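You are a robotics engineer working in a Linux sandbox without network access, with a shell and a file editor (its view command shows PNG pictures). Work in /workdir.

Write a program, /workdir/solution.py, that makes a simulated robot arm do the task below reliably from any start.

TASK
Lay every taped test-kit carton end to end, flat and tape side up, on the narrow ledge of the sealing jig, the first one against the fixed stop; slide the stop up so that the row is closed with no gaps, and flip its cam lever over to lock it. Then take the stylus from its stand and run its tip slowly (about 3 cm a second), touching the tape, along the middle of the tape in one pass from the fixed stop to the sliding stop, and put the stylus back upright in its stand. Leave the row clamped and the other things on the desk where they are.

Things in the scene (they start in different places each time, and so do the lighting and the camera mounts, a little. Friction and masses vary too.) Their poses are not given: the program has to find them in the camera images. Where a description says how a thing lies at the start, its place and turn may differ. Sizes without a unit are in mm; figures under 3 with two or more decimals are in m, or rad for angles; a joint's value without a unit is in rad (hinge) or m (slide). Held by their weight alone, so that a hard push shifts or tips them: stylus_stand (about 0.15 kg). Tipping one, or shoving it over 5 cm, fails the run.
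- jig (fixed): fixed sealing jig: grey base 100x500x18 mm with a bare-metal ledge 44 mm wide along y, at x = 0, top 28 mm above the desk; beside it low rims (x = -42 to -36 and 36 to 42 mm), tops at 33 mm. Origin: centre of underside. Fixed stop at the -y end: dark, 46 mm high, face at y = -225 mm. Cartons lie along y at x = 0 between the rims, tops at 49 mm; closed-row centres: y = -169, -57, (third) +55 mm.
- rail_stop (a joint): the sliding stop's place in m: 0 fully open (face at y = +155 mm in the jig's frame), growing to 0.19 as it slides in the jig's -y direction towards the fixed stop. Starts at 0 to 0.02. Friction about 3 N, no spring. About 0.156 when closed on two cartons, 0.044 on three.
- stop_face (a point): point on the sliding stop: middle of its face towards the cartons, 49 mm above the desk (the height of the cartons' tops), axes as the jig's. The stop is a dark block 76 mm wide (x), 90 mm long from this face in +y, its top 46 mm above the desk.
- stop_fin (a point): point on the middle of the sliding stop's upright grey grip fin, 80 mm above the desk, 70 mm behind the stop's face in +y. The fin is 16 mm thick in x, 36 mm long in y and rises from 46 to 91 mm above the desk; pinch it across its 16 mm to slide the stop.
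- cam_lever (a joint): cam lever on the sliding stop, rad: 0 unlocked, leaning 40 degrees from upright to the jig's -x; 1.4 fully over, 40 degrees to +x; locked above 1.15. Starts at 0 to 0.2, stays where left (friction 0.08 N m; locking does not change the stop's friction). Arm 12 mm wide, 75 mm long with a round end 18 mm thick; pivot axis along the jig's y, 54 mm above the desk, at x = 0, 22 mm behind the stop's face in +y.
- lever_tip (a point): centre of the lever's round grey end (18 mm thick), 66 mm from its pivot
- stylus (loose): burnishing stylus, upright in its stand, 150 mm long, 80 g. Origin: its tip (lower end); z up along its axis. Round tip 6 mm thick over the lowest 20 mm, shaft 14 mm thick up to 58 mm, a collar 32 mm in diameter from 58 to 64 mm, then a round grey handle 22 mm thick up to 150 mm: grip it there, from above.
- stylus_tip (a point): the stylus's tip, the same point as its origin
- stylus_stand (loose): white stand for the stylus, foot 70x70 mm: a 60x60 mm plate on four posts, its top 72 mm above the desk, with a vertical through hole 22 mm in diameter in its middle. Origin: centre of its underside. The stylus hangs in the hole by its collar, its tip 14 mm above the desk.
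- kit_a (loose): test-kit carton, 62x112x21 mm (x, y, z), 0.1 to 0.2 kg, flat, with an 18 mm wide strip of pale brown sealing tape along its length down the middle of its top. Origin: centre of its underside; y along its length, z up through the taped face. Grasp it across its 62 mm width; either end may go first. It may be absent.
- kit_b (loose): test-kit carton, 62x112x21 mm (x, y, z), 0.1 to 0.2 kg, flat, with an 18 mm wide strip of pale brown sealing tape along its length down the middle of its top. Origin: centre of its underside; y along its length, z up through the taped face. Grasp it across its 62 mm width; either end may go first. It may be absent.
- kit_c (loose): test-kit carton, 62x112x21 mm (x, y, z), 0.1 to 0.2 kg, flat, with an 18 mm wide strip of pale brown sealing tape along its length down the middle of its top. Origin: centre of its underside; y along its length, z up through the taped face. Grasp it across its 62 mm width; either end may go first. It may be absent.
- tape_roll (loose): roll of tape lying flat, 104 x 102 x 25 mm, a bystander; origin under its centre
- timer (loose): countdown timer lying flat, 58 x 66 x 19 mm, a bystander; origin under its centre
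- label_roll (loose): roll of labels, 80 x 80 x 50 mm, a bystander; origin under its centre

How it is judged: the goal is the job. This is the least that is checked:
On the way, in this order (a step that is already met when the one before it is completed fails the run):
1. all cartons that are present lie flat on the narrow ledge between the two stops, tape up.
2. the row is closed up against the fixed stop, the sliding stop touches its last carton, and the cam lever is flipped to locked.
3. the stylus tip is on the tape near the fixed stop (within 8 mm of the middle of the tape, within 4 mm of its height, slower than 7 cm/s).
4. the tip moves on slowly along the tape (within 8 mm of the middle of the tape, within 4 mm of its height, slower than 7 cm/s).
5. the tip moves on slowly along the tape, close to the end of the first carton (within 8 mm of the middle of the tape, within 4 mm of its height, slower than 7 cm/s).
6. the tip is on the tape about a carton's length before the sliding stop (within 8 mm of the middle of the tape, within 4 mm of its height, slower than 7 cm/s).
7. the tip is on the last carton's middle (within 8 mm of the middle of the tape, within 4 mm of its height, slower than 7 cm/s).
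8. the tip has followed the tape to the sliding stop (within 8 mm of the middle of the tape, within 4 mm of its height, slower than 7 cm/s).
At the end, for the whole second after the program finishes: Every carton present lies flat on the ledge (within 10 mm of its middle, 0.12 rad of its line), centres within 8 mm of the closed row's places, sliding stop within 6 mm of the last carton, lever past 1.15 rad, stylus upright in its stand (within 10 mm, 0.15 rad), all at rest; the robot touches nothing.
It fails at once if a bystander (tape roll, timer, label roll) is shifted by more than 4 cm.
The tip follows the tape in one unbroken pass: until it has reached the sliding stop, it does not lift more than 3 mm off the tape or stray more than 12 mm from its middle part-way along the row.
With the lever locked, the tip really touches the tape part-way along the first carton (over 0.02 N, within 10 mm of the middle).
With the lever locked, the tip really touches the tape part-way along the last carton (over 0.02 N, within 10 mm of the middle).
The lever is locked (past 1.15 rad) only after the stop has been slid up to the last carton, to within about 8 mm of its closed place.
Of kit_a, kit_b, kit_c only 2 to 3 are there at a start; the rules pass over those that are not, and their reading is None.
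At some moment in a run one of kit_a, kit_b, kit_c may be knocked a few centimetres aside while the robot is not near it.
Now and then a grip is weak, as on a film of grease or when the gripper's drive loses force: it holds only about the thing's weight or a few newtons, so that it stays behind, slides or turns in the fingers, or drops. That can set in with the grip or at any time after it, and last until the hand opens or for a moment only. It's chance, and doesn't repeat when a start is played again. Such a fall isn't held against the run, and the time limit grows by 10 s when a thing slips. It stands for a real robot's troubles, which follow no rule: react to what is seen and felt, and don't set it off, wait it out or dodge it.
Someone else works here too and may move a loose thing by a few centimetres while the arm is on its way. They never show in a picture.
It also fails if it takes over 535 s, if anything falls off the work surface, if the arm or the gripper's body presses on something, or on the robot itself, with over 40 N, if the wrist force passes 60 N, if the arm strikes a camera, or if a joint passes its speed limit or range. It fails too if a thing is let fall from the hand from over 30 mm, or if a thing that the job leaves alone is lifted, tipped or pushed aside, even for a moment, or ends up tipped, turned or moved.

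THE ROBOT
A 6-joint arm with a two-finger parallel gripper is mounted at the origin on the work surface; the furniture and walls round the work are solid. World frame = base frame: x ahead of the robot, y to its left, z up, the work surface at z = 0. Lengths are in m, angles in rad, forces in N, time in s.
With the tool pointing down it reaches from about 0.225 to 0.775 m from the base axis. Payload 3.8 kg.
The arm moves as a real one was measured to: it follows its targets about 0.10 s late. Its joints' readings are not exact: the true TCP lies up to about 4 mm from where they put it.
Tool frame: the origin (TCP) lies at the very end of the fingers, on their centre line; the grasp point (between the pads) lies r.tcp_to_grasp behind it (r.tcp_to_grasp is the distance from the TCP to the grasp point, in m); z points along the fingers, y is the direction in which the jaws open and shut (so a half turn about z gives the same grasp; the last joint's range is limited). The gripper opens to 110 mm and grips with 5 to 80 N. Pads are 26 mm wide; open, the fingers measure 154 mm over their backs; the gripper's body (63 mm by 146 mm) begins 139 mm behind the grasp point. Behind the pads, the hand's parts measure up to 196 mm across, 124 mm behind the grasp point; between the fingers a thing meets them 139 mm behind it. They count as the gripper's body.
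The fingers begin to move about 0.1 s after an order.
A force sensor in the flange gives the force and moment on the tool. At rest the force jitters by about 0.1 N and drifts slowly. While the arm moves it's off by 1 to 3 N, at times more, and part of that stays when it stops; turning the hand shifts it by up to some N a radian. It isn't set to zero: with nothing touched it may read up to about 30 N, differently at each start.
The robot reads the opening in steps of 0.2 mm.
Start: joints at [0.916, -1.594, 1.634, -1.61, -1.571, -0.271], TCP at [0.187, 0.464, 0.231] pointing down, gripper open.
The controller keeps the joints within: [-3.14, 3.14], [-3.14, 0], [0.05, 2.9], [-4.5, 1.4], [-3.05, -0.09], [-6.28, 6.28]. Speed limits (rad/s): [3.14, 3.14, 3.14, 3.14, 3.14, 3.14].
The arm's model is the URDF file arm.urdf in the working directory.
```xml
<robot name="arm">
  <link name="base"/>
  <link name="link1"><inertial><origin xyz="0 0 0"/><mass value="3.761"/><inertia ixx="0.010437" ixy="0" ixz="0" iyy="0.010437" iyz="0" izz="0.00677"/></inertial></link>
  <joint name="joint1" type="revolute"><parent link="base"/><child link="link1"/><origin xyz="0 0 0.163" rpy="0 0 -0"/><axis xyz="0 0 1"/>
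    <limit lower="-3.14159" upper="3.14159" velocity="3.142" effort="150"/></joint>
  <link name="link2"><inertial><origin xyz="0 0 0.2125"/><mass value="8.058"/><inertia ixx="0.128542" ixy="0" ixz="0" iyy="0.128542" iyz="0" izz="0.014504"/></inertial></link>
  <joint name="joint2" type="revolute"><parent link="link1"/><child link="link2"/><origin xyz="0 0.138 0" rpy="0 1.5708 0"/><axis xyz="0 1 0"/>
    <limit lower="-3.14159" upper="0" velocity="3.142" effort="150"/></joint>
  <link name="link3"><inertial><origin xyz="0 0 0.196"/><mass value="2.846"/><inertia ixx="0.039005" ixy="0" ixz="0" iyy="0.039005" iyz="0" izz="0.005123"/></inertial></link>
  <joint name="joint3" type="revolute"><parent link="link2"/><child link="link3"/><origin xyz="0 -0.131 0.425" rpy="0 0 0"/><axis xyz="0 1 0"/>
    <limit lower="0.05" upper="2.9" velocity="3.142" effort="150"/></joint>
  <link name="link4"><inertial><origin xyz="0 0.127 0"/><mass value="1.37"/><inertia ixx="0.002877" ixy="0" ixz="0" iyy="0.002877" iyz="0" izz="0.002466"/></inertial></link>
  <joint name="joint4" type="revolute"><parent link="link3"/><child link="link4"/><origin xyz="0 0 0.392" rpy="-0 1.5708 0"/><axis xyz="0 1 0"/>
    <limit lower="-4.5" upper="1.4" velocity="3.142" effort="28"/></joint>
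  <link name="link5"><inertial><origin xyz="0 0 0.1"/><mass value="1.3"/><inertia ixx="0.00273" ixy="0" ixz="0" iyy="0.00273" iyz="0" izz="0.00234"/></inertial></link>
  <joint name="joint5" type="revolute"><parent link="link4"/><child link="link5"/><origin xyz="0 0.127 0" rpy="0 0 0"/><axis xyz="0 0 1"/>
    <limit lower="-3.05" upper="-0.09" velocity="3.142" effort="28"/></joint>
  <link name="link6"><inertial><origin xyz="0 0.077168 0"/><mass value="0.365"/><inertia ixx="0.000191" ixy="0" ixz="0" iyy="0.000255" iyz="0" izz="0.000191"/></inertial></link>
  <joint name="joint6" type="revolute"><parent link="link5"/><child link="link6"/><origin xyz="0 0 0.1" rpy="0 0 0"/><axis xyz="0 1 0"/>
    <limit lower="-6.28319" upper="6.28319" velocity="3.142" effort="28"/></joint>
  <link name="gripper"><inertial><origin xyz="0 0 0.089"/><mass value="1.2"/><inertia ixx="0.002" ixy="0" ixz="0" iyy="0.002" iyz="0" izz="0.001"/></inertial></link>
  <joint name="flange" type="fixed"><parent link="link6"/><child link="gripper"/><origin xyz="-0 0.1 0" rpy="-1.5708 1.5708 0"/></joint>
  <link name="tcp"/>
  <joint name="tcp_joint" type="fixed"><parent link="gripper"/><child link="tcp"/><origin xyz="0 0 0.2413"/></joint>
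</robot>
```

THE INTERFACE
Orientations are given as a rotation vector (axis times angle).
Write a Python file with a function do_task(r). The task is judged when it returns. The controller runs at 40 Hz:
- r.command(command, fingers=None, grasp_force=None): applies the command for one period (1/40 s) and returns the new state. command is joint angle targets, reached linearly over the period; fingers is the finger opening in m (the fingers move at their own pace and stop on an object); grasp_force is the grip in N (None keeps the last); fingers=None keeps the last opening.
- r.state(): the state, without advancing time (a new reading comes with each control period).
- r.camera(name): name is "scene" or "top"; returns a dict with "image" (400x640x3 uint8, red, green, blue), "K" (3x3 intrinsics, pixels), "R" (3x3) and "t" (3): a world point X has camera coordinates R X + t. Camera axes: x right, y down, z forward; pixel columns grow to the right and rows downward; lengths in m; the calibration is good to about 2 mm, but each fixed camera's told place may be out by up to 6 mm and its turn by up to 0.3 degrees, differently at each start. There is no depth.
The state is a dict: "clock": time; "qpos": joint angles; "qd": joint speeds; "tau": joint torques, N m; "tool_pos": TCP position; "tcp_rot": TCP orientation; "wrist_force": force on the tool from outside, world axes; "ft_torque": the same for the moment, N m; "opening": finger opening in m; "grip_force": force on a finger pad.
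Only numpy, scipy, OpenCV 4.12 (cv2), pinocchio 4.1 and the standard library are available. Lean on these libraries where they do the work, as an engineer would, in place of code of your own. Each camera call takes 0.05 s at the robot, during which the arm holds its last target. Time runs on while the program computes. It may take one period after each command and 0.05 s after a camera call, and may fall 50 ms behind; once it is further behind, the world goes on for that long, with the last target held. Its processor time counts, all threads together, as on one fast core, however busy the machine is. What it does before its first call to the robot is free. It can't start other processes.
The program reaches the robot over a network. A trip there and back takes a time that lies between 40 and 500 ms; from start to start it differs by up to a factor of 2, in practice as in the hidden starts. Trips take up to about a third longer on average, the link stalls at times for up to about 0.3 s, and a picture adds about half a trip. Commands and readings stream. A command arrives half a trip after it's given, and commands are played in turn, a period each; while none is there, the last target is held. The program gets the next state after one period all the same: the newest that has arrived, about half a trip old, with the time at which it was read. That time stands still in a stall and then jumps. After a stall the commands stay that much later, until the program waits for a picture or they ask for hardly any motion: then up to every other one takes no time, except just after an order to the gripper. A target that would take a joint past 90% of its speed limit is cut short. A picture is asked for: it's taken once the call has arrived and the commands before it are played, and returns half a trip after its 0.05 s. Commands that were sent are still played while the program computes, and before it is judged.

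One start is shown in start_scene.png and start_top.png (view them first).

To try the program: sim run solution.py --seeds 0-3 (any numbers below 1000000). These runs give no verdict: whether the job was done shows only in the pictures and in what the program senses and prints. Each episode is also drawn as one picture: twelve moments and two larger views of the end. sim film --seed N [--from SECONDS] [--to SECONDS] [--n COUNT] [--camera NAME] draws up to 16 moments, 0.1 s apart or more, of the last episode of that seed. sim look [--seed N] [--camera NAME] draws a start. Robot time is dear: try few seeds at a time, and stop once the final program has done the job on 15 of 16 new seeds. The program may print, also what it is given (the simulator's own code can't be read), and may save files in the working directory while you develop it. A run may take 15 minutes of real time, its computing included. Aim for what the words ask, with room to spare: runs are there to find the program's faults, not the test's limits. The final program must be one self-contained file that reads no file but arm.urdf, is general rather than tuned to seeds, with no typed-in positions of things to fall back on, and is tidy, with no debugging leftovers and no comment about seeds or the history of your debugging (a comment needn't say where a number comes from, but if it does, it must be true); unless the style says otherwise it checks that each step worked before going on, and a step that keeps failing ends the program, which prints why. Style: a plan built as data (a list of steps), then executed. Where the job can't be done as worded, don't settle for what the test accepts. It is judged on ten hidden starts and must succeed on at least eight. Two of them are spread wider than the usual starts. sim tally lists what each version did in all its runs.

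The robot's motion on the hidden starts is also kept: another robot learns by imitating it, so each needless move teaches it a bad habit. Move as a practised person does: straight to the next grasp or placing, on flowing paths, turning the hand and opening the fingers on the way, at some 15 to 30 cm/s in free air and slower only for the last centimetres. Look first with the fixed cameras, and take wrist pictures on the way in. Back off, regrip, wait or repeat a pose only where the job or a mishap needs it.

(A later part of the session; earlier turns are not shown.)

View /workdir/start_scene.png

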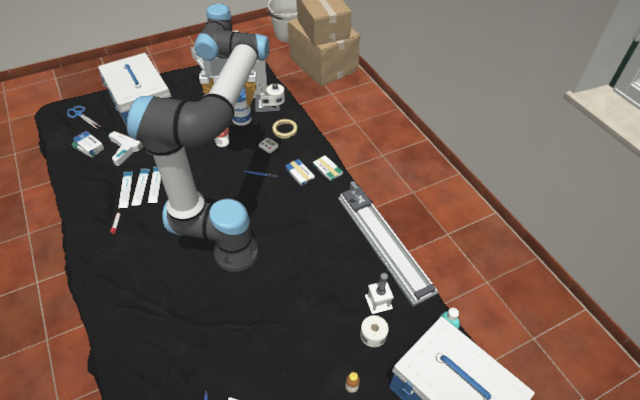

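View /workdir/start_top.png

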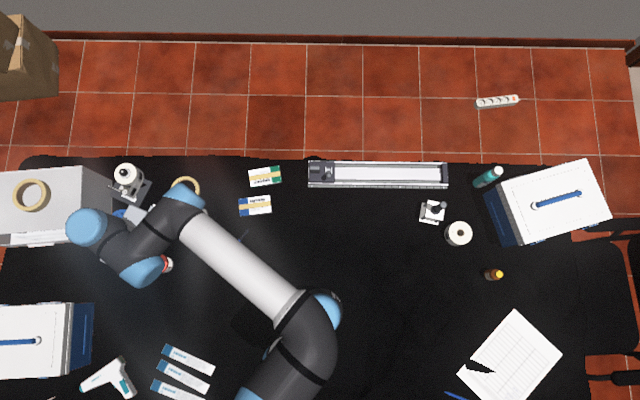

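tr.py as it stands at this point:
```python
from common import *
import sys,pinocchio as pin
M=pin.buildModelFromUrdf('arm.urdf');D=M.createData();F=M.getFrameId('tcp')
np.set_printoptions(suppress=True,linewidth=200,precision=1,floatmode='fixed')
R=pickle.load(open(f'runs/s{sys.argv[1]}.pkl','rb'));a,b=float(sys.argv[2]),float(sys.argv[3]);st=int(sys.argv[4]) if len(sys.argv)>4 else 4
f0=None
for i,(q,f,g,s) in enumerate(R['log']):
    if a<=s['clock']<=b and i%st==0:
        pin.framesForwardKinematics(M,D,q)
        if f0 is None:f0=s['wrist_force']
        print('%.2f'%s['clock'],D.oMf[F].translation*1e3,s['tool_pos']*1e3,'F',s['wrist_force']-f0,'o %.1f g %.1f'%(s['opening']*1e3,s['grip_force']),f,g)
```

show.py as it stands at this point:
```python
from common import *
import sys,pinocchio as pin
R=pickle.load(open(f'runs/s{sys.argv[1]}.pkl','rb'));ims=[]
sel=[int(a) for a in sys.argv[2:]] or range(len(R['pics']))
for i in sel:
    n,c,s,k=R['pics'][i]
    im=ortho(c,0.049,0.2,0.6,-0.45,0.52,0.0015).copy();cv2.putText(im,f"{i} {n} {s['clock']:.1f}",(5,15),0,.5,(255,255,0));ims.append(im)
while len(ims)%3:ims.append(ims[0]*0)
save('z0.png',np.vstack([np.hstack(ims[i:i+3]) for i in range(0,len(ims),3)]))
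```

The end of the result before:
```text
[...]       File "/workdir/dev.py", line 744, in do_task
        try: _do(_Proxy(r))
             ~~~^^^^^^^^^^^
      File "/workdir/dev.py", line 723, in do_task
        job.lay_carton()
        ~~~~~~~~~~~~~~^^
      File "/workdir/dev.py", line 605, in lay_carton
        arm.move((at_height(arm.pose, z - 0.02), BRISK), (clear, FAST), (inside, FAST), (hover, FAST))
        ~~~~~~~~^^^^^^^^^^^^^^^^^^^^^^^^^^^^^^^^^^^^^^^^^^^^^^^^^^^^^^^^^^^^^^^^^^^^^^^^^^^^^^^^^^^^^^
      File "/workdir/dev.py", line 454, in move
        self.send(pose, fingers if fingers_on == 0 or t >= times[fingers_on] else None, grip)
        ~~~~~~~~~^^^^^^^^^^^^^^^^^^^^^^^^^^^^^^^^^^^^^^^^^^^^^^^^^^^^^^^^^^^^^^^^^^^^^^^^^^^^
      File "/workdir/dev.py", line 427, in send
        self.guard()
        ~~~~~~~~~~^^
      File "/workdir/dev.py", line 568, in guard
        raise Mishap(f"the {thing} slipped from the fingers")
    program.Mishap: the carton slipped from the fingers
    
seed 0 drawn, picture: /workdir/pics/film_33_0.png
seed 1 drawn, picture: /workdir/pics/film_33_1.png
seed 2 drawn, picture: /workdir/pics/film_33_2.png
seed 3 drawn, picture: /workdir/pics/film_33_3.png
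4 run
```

```bash
cd /workdir; python tr.py 1 17 22 5; echo; python tr.py 3 5.5 10 5; echo; python tr.py 0 54.5 70 12; python tr.py 0 72 77 8; python tr.py 0 10.2 13 4; python show.py 0 4 6 8 11 12 13 14
```

View /workdir/z0.png

View /workdir/pics/film_33_3.png

```text
17.02 [427.0 416.4  44.7] [430.0 416.0  65.0] F [0.0 0.0 0.0] o 78.0 g 0.0 None None
17.15 [425.7 416.6  32.7] [430.0 416.0  65.0] F [0.5 0.1 0.1] o 78.0 g 0.0 None None
17.27 [425.4 416.7  23.0] [429.9 416.0  64.3] F [0.1 0.0 1.0] o 78.0 g 0.0 None None
17.40 [425.4 416.7  15.1] [429.3 416.2  59.9] F [ 0.7 -0.4  0.9] o 78.0 g 0.0 None None
17.52 [425.4 416.7  10.3] [427.8 416.4  49.7] F [0.8 0.3 0.8] o 78.0 g 0.0 None None
17.64 [425.4 416.7   9.1] [426.3 416.6  38.1] F [ 0.0  0.4 -0.2] o 78.0 g 0.0 None None
17.77 [425.4 416.7   9.0] [425.5 416.7  26.8] F [0.2 0.6 0.6] o 78.0 g 0.0 0.0 30.0
17.87 [425.4 416.7   9.0] [425.4 416.7  20.2] F [1.5 0.3 0.6] o 78.0 g 0.0 0.0 30.0
18.02 [425.4 416.7   9.0] [425.3 416.6  12.3] F [0.3 0.4 0.0] o 78.0 g 0.0 0.0 30.0
18.15 [425.4 416.7   9.0] [425.3 416.6   9.4] F [ 1.0 -0.1  0.3] o 78.0 g 0.0 0.0 30.0
18.27 [425.4 416.7   9.0] [425.4 416.7   9.0] F [ 0.9 -0.4  0.6] o 78.0 g 0.0 0.0 30.0
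18.40 [425.4 416.7   9.0] [425.4 416.7   9.0] F [ 1.0 -0.4  0.6] o 60.1 g 30.0 0.0 30.0
18.52 [425.4 416.7   9.0] [425.4 416.7   9.0] F [ 0.8 -0.4  0.7] o 60.1 g 30.0 None None
18.64 [425.4 416.7   9.9] [425.4 416.7   9.0] F [ 0.9 -0.6  0.8] o 61.3 g 7.8 None None
18.77 [425.4 416.7  15.3] [425.4 416.7   9.0] F [ 0.9 -0.2  0.8] o 61.3 g 7.4 None None
18.88 [425.4 416.6  27.2] [425.4 416.7   9.0] F [ 0.5 -0.6  0.5] o 61.3 g 7.4 None None
19.02 [424.7 413.6  40.7] [425.4 416.7   9.0] F [ 0.6 -0.6  0.8] o 61.3 g 7.4 None None
19.15 [421.6 399.2  49.6] [425.3 416.6   9.4] F [ 0.6 -0.6 -0.7] o 61.3 g 7.4 None None
19.27 [415.8 372.0  53.1] [425.2 416.6  12.7] F [ 1.7  0.1 -2.1] o 60.7 g 7.4 None None

5.57 [436.1 173.6  23.1] [436.0 168.7  64.8] F [0.0 0.0 0.0] o 78.0 g 0.0 None None
5.69 [436.1 173.7  15.1] [436.2 169.1  62.4] F [ 0.2 -0.6  0.7] o 78.0 g 0.0 None None
5.80 [436.1 173.7  10.3] [436.2 170.2  55.7] F [ 0.5 -1.1  0.1] o 78.0 g 0.0 None None
5.93 [436.1 173.7   9.1] [436.1 171.9  44.5] F [ 0.5 -0.1  0.7] o 78.0 g 0.0 None None
6.05 [436.1 173.7   9.0] [436.2 173.1  34.2] F [ 0.0 -0.7  0.4] o 78.0 g 0.0 0.0 30.0
6.17 [436.1 173.7   9.0] [436.1 173.6  24.3] F [ 0.2 -1.0 -0.0] o 78.0 g 0.0 0.0 30.0
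6.30 [436.1 173.7   9.0] [436.1 173.6  16.2] F [ 0.6 -0.9  0.0] o 78.0 g 0.0 0.0 30.0
6.43 [436.1 173.7   9.0] [436.1 173.6  10.8] F [ 0.2 -1.0 -0.4] o 78.0 g 0.0 0.0 30.0
6.55 [436.1 173.7   9.0] [436.1 173.6   9.2] F [ 0.1 -0.4 -0.1] o 78.0 g 0.0 0.0 30.0
6.69 [436.1 173.7   9.0] [436.1 173.6   9.0] F [ 0.1 -0.1  0.4] o 69.0 g 0.0 0.0 30.0
6.79 [436.1 173.7   9.0] [436.1 173.7   9.0] F [0.2 0.1 0.5] o 60.1 g 30.0 0.0 30.0
6.94 [436.1 173.7   9.1] [436.1 173.7   9.0] F [-0.1 -0.1  0.3] o 59.9 g 19.5 None None
7.06 [436.1 173.7  11.2] [436.1 173.7   9.0] F [ 0.2 -0.1  0.5] o 60.1 g 17.1 None None
7.16 [436.1 173.7  19.5] [436.1 173.7   9.0] F [ 0.1 -0.2  0.6] o 60.1 g 17.1 None None
7.32 [435.9 173.1  32.8] [436.1 173.7   9.0] F [-0.0  0.0  0.2] o 60.1 g 17.1 None None
7.44 [433.0 167.2  45.4] [436.1 173.7   9.0] F [0.0 0.0 0.3] o 60.1 g 17.1 None None
7.57 [424.0 148.6  52.7] [436.0 173.6   9.3] F [ 0.7 -0.5 -1.8] o 60.1 g 17.1 None None
7.69 [410.8 121.2  56.4] [436.0 173.6  11.5] F [ 0.3 -0.4 -1.7] o 59.7 g 17.1 None None
7.81 [396.7  92.1  59.4] [435.8 173.6  15.9] F [ 0.1 -1.8 -3.2] o 58.3 g 17.0 None None

54.52 [ 477.5 -368.0  162.6] [ 424.7 -356.8  188.6] F [0.0 0.0 0.0] o 19.9 g 12.0 None 12.0
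54.82 [ 477.5 -368.0  158.0] [ 473.5 -367.1  170.2] F [ 1.8 -1.1  0.7] o 19.9 g 12.0 None 12.0
55.12 [ 477.5 -368.0  157.6] [ 477.5 -367.9  159.4] F [ 0.8 -0.9  0.8] o 19.9 g 12.0 None None
55.42 [ 477.5 -368.0  157.0] [ 477.5 -368.0  157.8] F [ 0.9 -0.3  1.0] o 19.9 g 12.0 None None
55.73 [ 477.5 -368.0  156.4] [ 477.5 -368.0  157.2] F [ 1.2 -0.9  1.1] o 19.9 g 12.0 None None
56.01 [ 477.5 -368.0  155.8] [ 477.5 -368.0  156.6] F [ 0.9 -0.9  1.0] o 19.9 g 12.0 None None
56.32 [ 477.5 -368.0  155.2] [ 477.5 -368.0  156.0] F [ 0.8 -0.8  0.5] o 19.9 g 12.0 None None
56.60 [ 477.5 -368.0  154.6] [ 477.5 -368.0  155.5] F [ 1.1 -0.7  0.8] o 19.9 g 12.0 None None
56.92 [ 477.5 -368.0  154.0] [ 477.5 -368.0  154.8] F [ 0.7 -0.6  1.7] o 19.9 g 12.0 None None
57.21 [ 477.5 -368.0  153.5] [ 477.6 -368.1  154.5] F [ 0.5 -0.7  4.2] o 19.9 g 12.0 None 30.0
57.52 [ 477.5 -368.0  154.1] [ 477.7 -368.2  154.1] F [ 0.6 -0.3  7.2] o 19.9 g 12.0 None 30.0
57.82 [ 477.5 -368.0  154.3] [ 477.7 -368.2  154.1] F [ 0.7 -0.5  7.1] o 18.5 g 30.0 None None
58.12 [ 477.5 -364.1  154.3] [ 477.6 -368.2  154.5] F [ 0.8 -0.7  3.4] o 18.5 g 30.0 None None
58.42 [ 477.3 -355.3  154.3] [ 477.6 -367.6  154.5] F [ 1.0 -1.3  3.1] o 18.5 g 30.0 None None
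58.73 [ 477.2 -346.3  154.3] [ 477.4 -361.1  154.5] F [ 0.7 -2.2  2.4] o 18.5 g 30.0 None None
59.02 [ 477.0 -337.3  154.3] [ 477.3 -352.3  154.5] F [ 0.9 -2.5  3.0] o 18.5 g 30.0 None None
59.32 [ 476.9 -328.3  154.3] [ 477.1 -343.3  154.5] F [ 1.3 -2.0  1.6] o 18.5 g 30.0 None None
59.62 [ 476.7 -319.3  154.3] [ 477.0 -334.1  154.5] F [ 1.2 -2.2  2.4] o 18.5 g 30.0 None None
59.92 [ 476.6 -310.3  154.3] [ 476.8 -325.1  154.5] F [ 1.6 -2.7  2.3] o 18.5 g 30.0 None None
60.23 [ 476.4 -301.3  154.3] [ 476.7 -316.0  154.5] F [ 0.5 -2.0  2.6] o 18.5 g 30.0 None None
60.52 [ 476.3 -292.3  154.3] [ 476.5 -307.3  154.5] F [ 1.1 -2.8  1.9] o 18.5 g 30.0 None None
60.83 [ 476.1 -283.3  154.3] [ 476.4 -298.0  154.5] F [ 1.5 -2.8  2.6] o 18.5 g 30.0 None None
61.11 [ 476.0 -274.3  154.3] [ 476.2 -289.5  154.5] F [ 0.7 -2.7  1.8] o 18.5 g 30.0 None None
61.42 [ 475.8 -265.3  154.3] [ 476.1 -280.0  154.5] F [ 0.2 -2.8  2.3] o 18.5 g 30.0 None None
61.71 [ 475.6 -256.3  154.3] [ 475.9 -271.5  154.5] F [ 0.8 -2.6  1.5] o 18.5 g 30.0 None None
62.00 [ 475.5 -247.3  154.3] [ 475.8 -262.9  154.5] F [ 1.6 -1.9  2.2] o 18.5 g 30.0 None None
62.33 [ 475.3 -238.3  154.3] [ 475.6 -253.5  154.5] F [ 0.3 -3.0  2.4] o 18.5 g 30.0 None None
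62.62 [ 475.2 -229.3  154.3] [ 475.5 -244.5  154.5] F [ 1.0 -2.0  2.7] o 18.5 g 30.0 None None
62.92 [ 475.0 -220.3  154.3] [ 475.3 -235.5  154.5] F [ 0.4 -2.1  2.3] o 18.5 g 30.0 None None
63.23 [ 474.9 -211.3  154.3] [ 475.2 -226.5  154.5] F [ 0.8 -1.9  1.6] o 18.5 g 30.0 None None
63.52 [ 474.7 -202.3  154.3] [ 475.0 -217.5  154.5] F [ 0.5 -2.7  2.6] o 18.5 g 30.0 None None
63.81 [ 474.6 -193.3  154.3] [ 474.9 -209.0  154.5] F [ 1.3 -2.4  1.3] o 18.5 g 30.0 None None
64.12 [ 474.4 -184.3  154.3] [ 474.7 -199.5  154.5] F [ 0.4 -2.0  2.6] o 18.5 g 30.0 None None
64.42 [ 474.3 -175.3  154.3] [ 474.6 -190.8  154.4] F [ 1.0 -2.4  3.2] o 18.5 g 30.0 None None
64.72 [ 474.1 -166.3  154.3] [ 474.4 -181.5  154.4] F [ 1.2 -1.8  1.9] o 18.5 g 30.0 None None
65.03 [ 474.0 -157.3  154.3] [ 474.3 -172.5  154.4] F [ 0.8 -2.7  2.1] o 18.5 g 30.0 None None
65.33 [ 473.8 -148.3  154.3] [ 474.1 -163.5  154.4] F [ 1.3 -2.7  3.1] o 18.5 g 30.0 None None
65.57 [ 473.7 -139.3  154.3] [ 474.0 -156.3  154.4] F [ 0.8 -2.4  2.7] o 18.5 g 30.0 None None
65.92 [ 473.5 -130.3  154.3] [ 473.9 -146.6  154.4] F [ 1.2 -2.2  2.2] o 18.5 g 30.0 None None
66.22 [ 473.4 -121.3  154.3] [ 473.8 -140.3  154.4] F [ 1.0 -2.7  2.6] o 18.5 g 30.0 None None
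66.53 [ 473.2 -112.3  154.3] [ 473.6 -131.3  154.4] F [ 1.0 -2.7  1.8] o 18.5 g 30.0 None None
66.83 [ 473.1 -103.3  154.3] [ 473.5 -122.3  154.4] F [ 0.9 -2.5  2.4] o 18.5 g 30.0 None None
67.12 [472.9 -94.3 154.3] [ 473.3 -113.3  154.4] F [ 1.8 -2.1  2.3] o 18.5 g 30.0 None None
67.42 [472.8 -85.3 154.3] [ 473.2 -104.3  154.4] F [ 1.5 -2.2  2.5] o 18.5 g 30.0 None None
67.72 [472.6 -76.3 154.3] [473.0 -95.3 154.4] F [ 1.1 -3.0  2.1] o 18.5 g 30.0 None None
68.03 [472.5 -67.3 154.3] [472.9 -86.3 154.4] F [ 0.2 -2.5  1.9] o 18.5 g 30.0 None None
68.32 [472.3 -58.3 154.3] [472.7 -77.5 154.4] F [ 0.7 -2.9  2.0] o 18.5 g 30.0 None None
68.61 [472.2 -49.3 154.3] [472.6 -68.8 154.4] F [ 0.9 -2.7  2.4] o 18.5 g 30.0 None None
68.92 [472.1 -44.0 154.3] [472.4 -59.3 154.4] F [ 0.6 -2.4  2.7] o 18.5 g 30.0 None None
69.22 [472.1 -43.8 154.8] [472.3 -50.3 154.4] F [ 1.0 -2.8  2.3] o 18.5 g 30.0 None None
69.53 [467.9 -49.7 173.7] [472.2 -44.4 154.4] F [ 0.9 -2.4  1.2] o 18.5 g 30.0 None None
69.83 [ 431.2 -100.8  194.7] [471.8 -43.9 158.0] F [ 1.5 -0.1 -0.4] o 18.5 g 30.0 None None
72.16 [ 271.5 -323.7  187.3] [ 271.7 -323.3  192.9] F [0.0 0.0 0.0] o 18.5 g 30.0 None 8.0
72.36 [ 271.4 -323.9  177.7] [ 271.7 -323.4  192.9] F [-0.1 -0.3 -0.3] o 20.3 g 8.0 None 8.0
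72.55 [ 271.4 -323.9  169.7] [ 271.6 -323.5  190.6] F [ 0.5 -0.2  1.3] o 20.3 g 8.0 None 8.0
72.77 [ 271.4 -323.9  161.7] [ 271.4 -323.8  181.4] F [-0.3 -0.4  0.8] o 20.3 g 8.0 None 8.0
72.97 [ 271.4 -323.9  153.3] [ 271.3 -323.9  172.9] F [-0.2 -0.6 -0.0] o 20.3 g 8.0 None 8.0
73.17 [ 271.4 -323.9  141.9] [ 271.3 -323.9  164.9] F [-0.3 -0.1  0.6] o 20.3 g 8.0 None 8.0
73.37 [ 271.4 -323.9  130.0] [ 271.4 -323.9  156.8] F [-0.5 -1.0  0.4] o 20.3 g 8.0 None 8.0
73.55 [ 271.4 -323.9  123.5] [ 271.4 -323.9  148.0] F [-0.3 -0.9  0.2] o 20.3 g 8.0 None 8.0
73.76 [ 271.4 -323.9  120.7] [ 271.3 -323.8  134.9] F [-0.3  0.5  1.1] o 20.3 g 8.0 None 8.0
73.96 [ 271.4 -323.9  120.5] [ 271.3 -323.8  126.0] F [-0.5 -0.1  1.0] o 20.3 g 8.0 0.05 None
74.17 [ 271.4 -323.9  120.5] [ 271.3 -323.8  121.5] F [-0.2 -0.2  1.1] o 20.3 g 8.0 0.05 None
74.37 [ 271.4 -323.9  121.4] [ 271.3 -323.8  120.5] F [-0.8 -0.6  0.7] o 20.3 g 8.0 None None
74.56 [ 271.4 -323.9  133.4] [ 271.4 -323.9  120.5] F [-0.6 -0.4  2.1] o 46.3 g 0.0 None None
74.76 [ 271.4 -323.9  156.5] [ 271.4 -323.9  120.5] F [-0.6 -0.4  1.9] o 50.0 g 0.0 None None
74.97 [ 271.4 -323.9  180.3] [ 271.3 -323.8  121.4] F [-0.7 -0.5  0.6] o 50.0 g 0.0 None None
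75.17 [ 271.4 -323.9  197.2] [ 271.3 -323.8  132.2] F [-0.3 -0.6  0.2] o 50.0 g 0.0 None None
75.37 [ 271.4 -323.9  200.0] [ 271.4 -323.9  154.6] F [-0.4 -0.1  1.6] o 50.0 g 0.0 None None
10.22 [ 476.1 -315.0   58.9] [ 473.9 -317.9   70.8] F [0.0 0.0 0.0] o 61.3 g 7.9 None 8.0
10.32 [ 476.7 -314.2   51.9] [ 473.9 -317.9   70.8] F [-0.1  0.2  0.4] o 61.3 g 8.0 None 8.0
10.43 [ 476.8 -314.0   46.5] [ 474.0 -317.8   70.5] F [0.4 0.2 0.6] o 61.3 g 8.0 None 8.0
10.53 [ 476.8 -314.0   42.9] [ 474.5 -317.3   68.6] F [-0.3  0.1  0.9] o 61.3 g 8.0 None 8.0
10.62 [ 476.8 -314.2   40.4] [ 475.3 -316.1   64.2] F [ 0.4 -0.2  1.1] o 61.3 g 8.0 None 8.0
10.72 [ 476.8 -314.8   38.7] [ 476.2 -314.7   56.9] F [0.4 0.1 0.9] o 61.3 g 8.0 None 8.0
10.82 [ 476.8 -316.2   37.9] [ 476.5 -314.0   50.4] F [ 0.1 -0.5  0.3] o 61.3 g 8.0 None 8.0
10.93 [ 476.8 -317.9   37.7] [ 476.6 -313.9   45.6] F [ 0.2 -0.0 -0.6] o 61.3 g 8.0 None 8.0
11.03 [ 476.8 -319.5   37.7] [ 476.6 -313.9   42.3] F [0.5 0.0 0.2] o 61.3 g 8.0 None 8.0
11.12 [ 476.9 -320.3   37.7] [ 476.6 -314.2   39.9] F [-0.1 -0.1 -0.0] o 61.3 g 8.0 None 8.0
11.22 [ 476.9 -320.5   37.7] [ 476.7 -314.9   38.4] F [ 0.2  0.4 -0.1] o 61.3 g 8.0 None 8.0
11.32 [ 476.9 -320.5   37.7] [ 476.7 -316.4   37.7] F [-0.6  0.2 -0.4] o 61.3 g 8.0 0.078 None
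11.41 [ 476.9 -320.5   37.7] [ 476.8 -317.5   37.5] F [1.0 5.6 1.0] o 61.3 g 8.0 0.078 None
11.52 [ 476.9 -320.5   37.7] [ 476.9 -318.0   37.3] F [ 0.2 12.2  4.2] o 61.3 g 8.0 0.078 None
11.62 [ 476.9 -320.5   37.8] [ 477.0 -318.3   37.2] F [-0.5 14.8  5.6] o 61.3 g 8.0 0.078 None
11.72 [ 476.9 -320.5   38.6] [ 477.0 -318.5   37.2] F [-0.3 14.8  5.4] o 61.3 g 8.0 0.078 None
11.82 [ 476.9 -320.5   42.4] [ 477.0 -319.3   37.4] F [-0.6 -0.5  2.1] o 66.0 g 0.0 0.078 None
11.93 [ 476.8 -320.4   50.6] [ 476.9 -320.5   37.7] F [0.5 0.5 1.7] o 76.6 g 0.0 0.078 None
12.03 [ 476.3 -319.0   61.2] [ 476.9 -320.5   37.7] F [0.7 0.4 1.3] o 77.8 g 0.0 0.078 None
12.11 [ 473.7 -312.3   70.5] [ 476.9 -320.5   37.8] F [1.0 0.5 1.5] o 78.0 g 0.0 0.078 None
12.22 [ 467.7 -296.7   76.4] [ 476.8 -320.4   39.3] F [0.3 0.9 1.1] o 78.0 g 0.0 0.078 None
12.32 [ 459.2 -274.7   79.8] [ 476.7 -320.4   43.9] F [-0.1  1.2  0.8] o 78.0 g 0.0 0.078 None
12.41 [ 450.0 -250.7   82.4] [ 476.7 -320.2   50.9] F [-0.3  0.6  0.0] o 78.0 g 0.0 0.078 None
12.53 [ 440.7 -226.5   85.0] [ 475.8 -317.8   62.8] F [ 0.4 -0.1  1.5] o 78.0 g 0.0 0.078 None
12.62 [ 431.4 -202.4   87.5] [ 472.9 -310.3   70.7] F [ 0.3 -1.2  2.6] o 78.0 g 0.0 0.078 None
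12.72 [ 422.1 -178.2   90.1] [ 466.8 -294.2   76.5] F [ 0.2 -1.4  1.4] o 78.0 g 0.0 0.078 None
12.82 [ 412.9 -154.1   92.6] [ 458.4 -272.3   80.0] F [ 0.0 -1.0  1.5] o 78.0 g 0.0 0.078 None
12.92 [ 403.6 -129.9   95.2] [ 449.3 -248.4   82.7] F [ 0.3 -1.1  1.1] o 78.0 g 0.0 0.078 None
```

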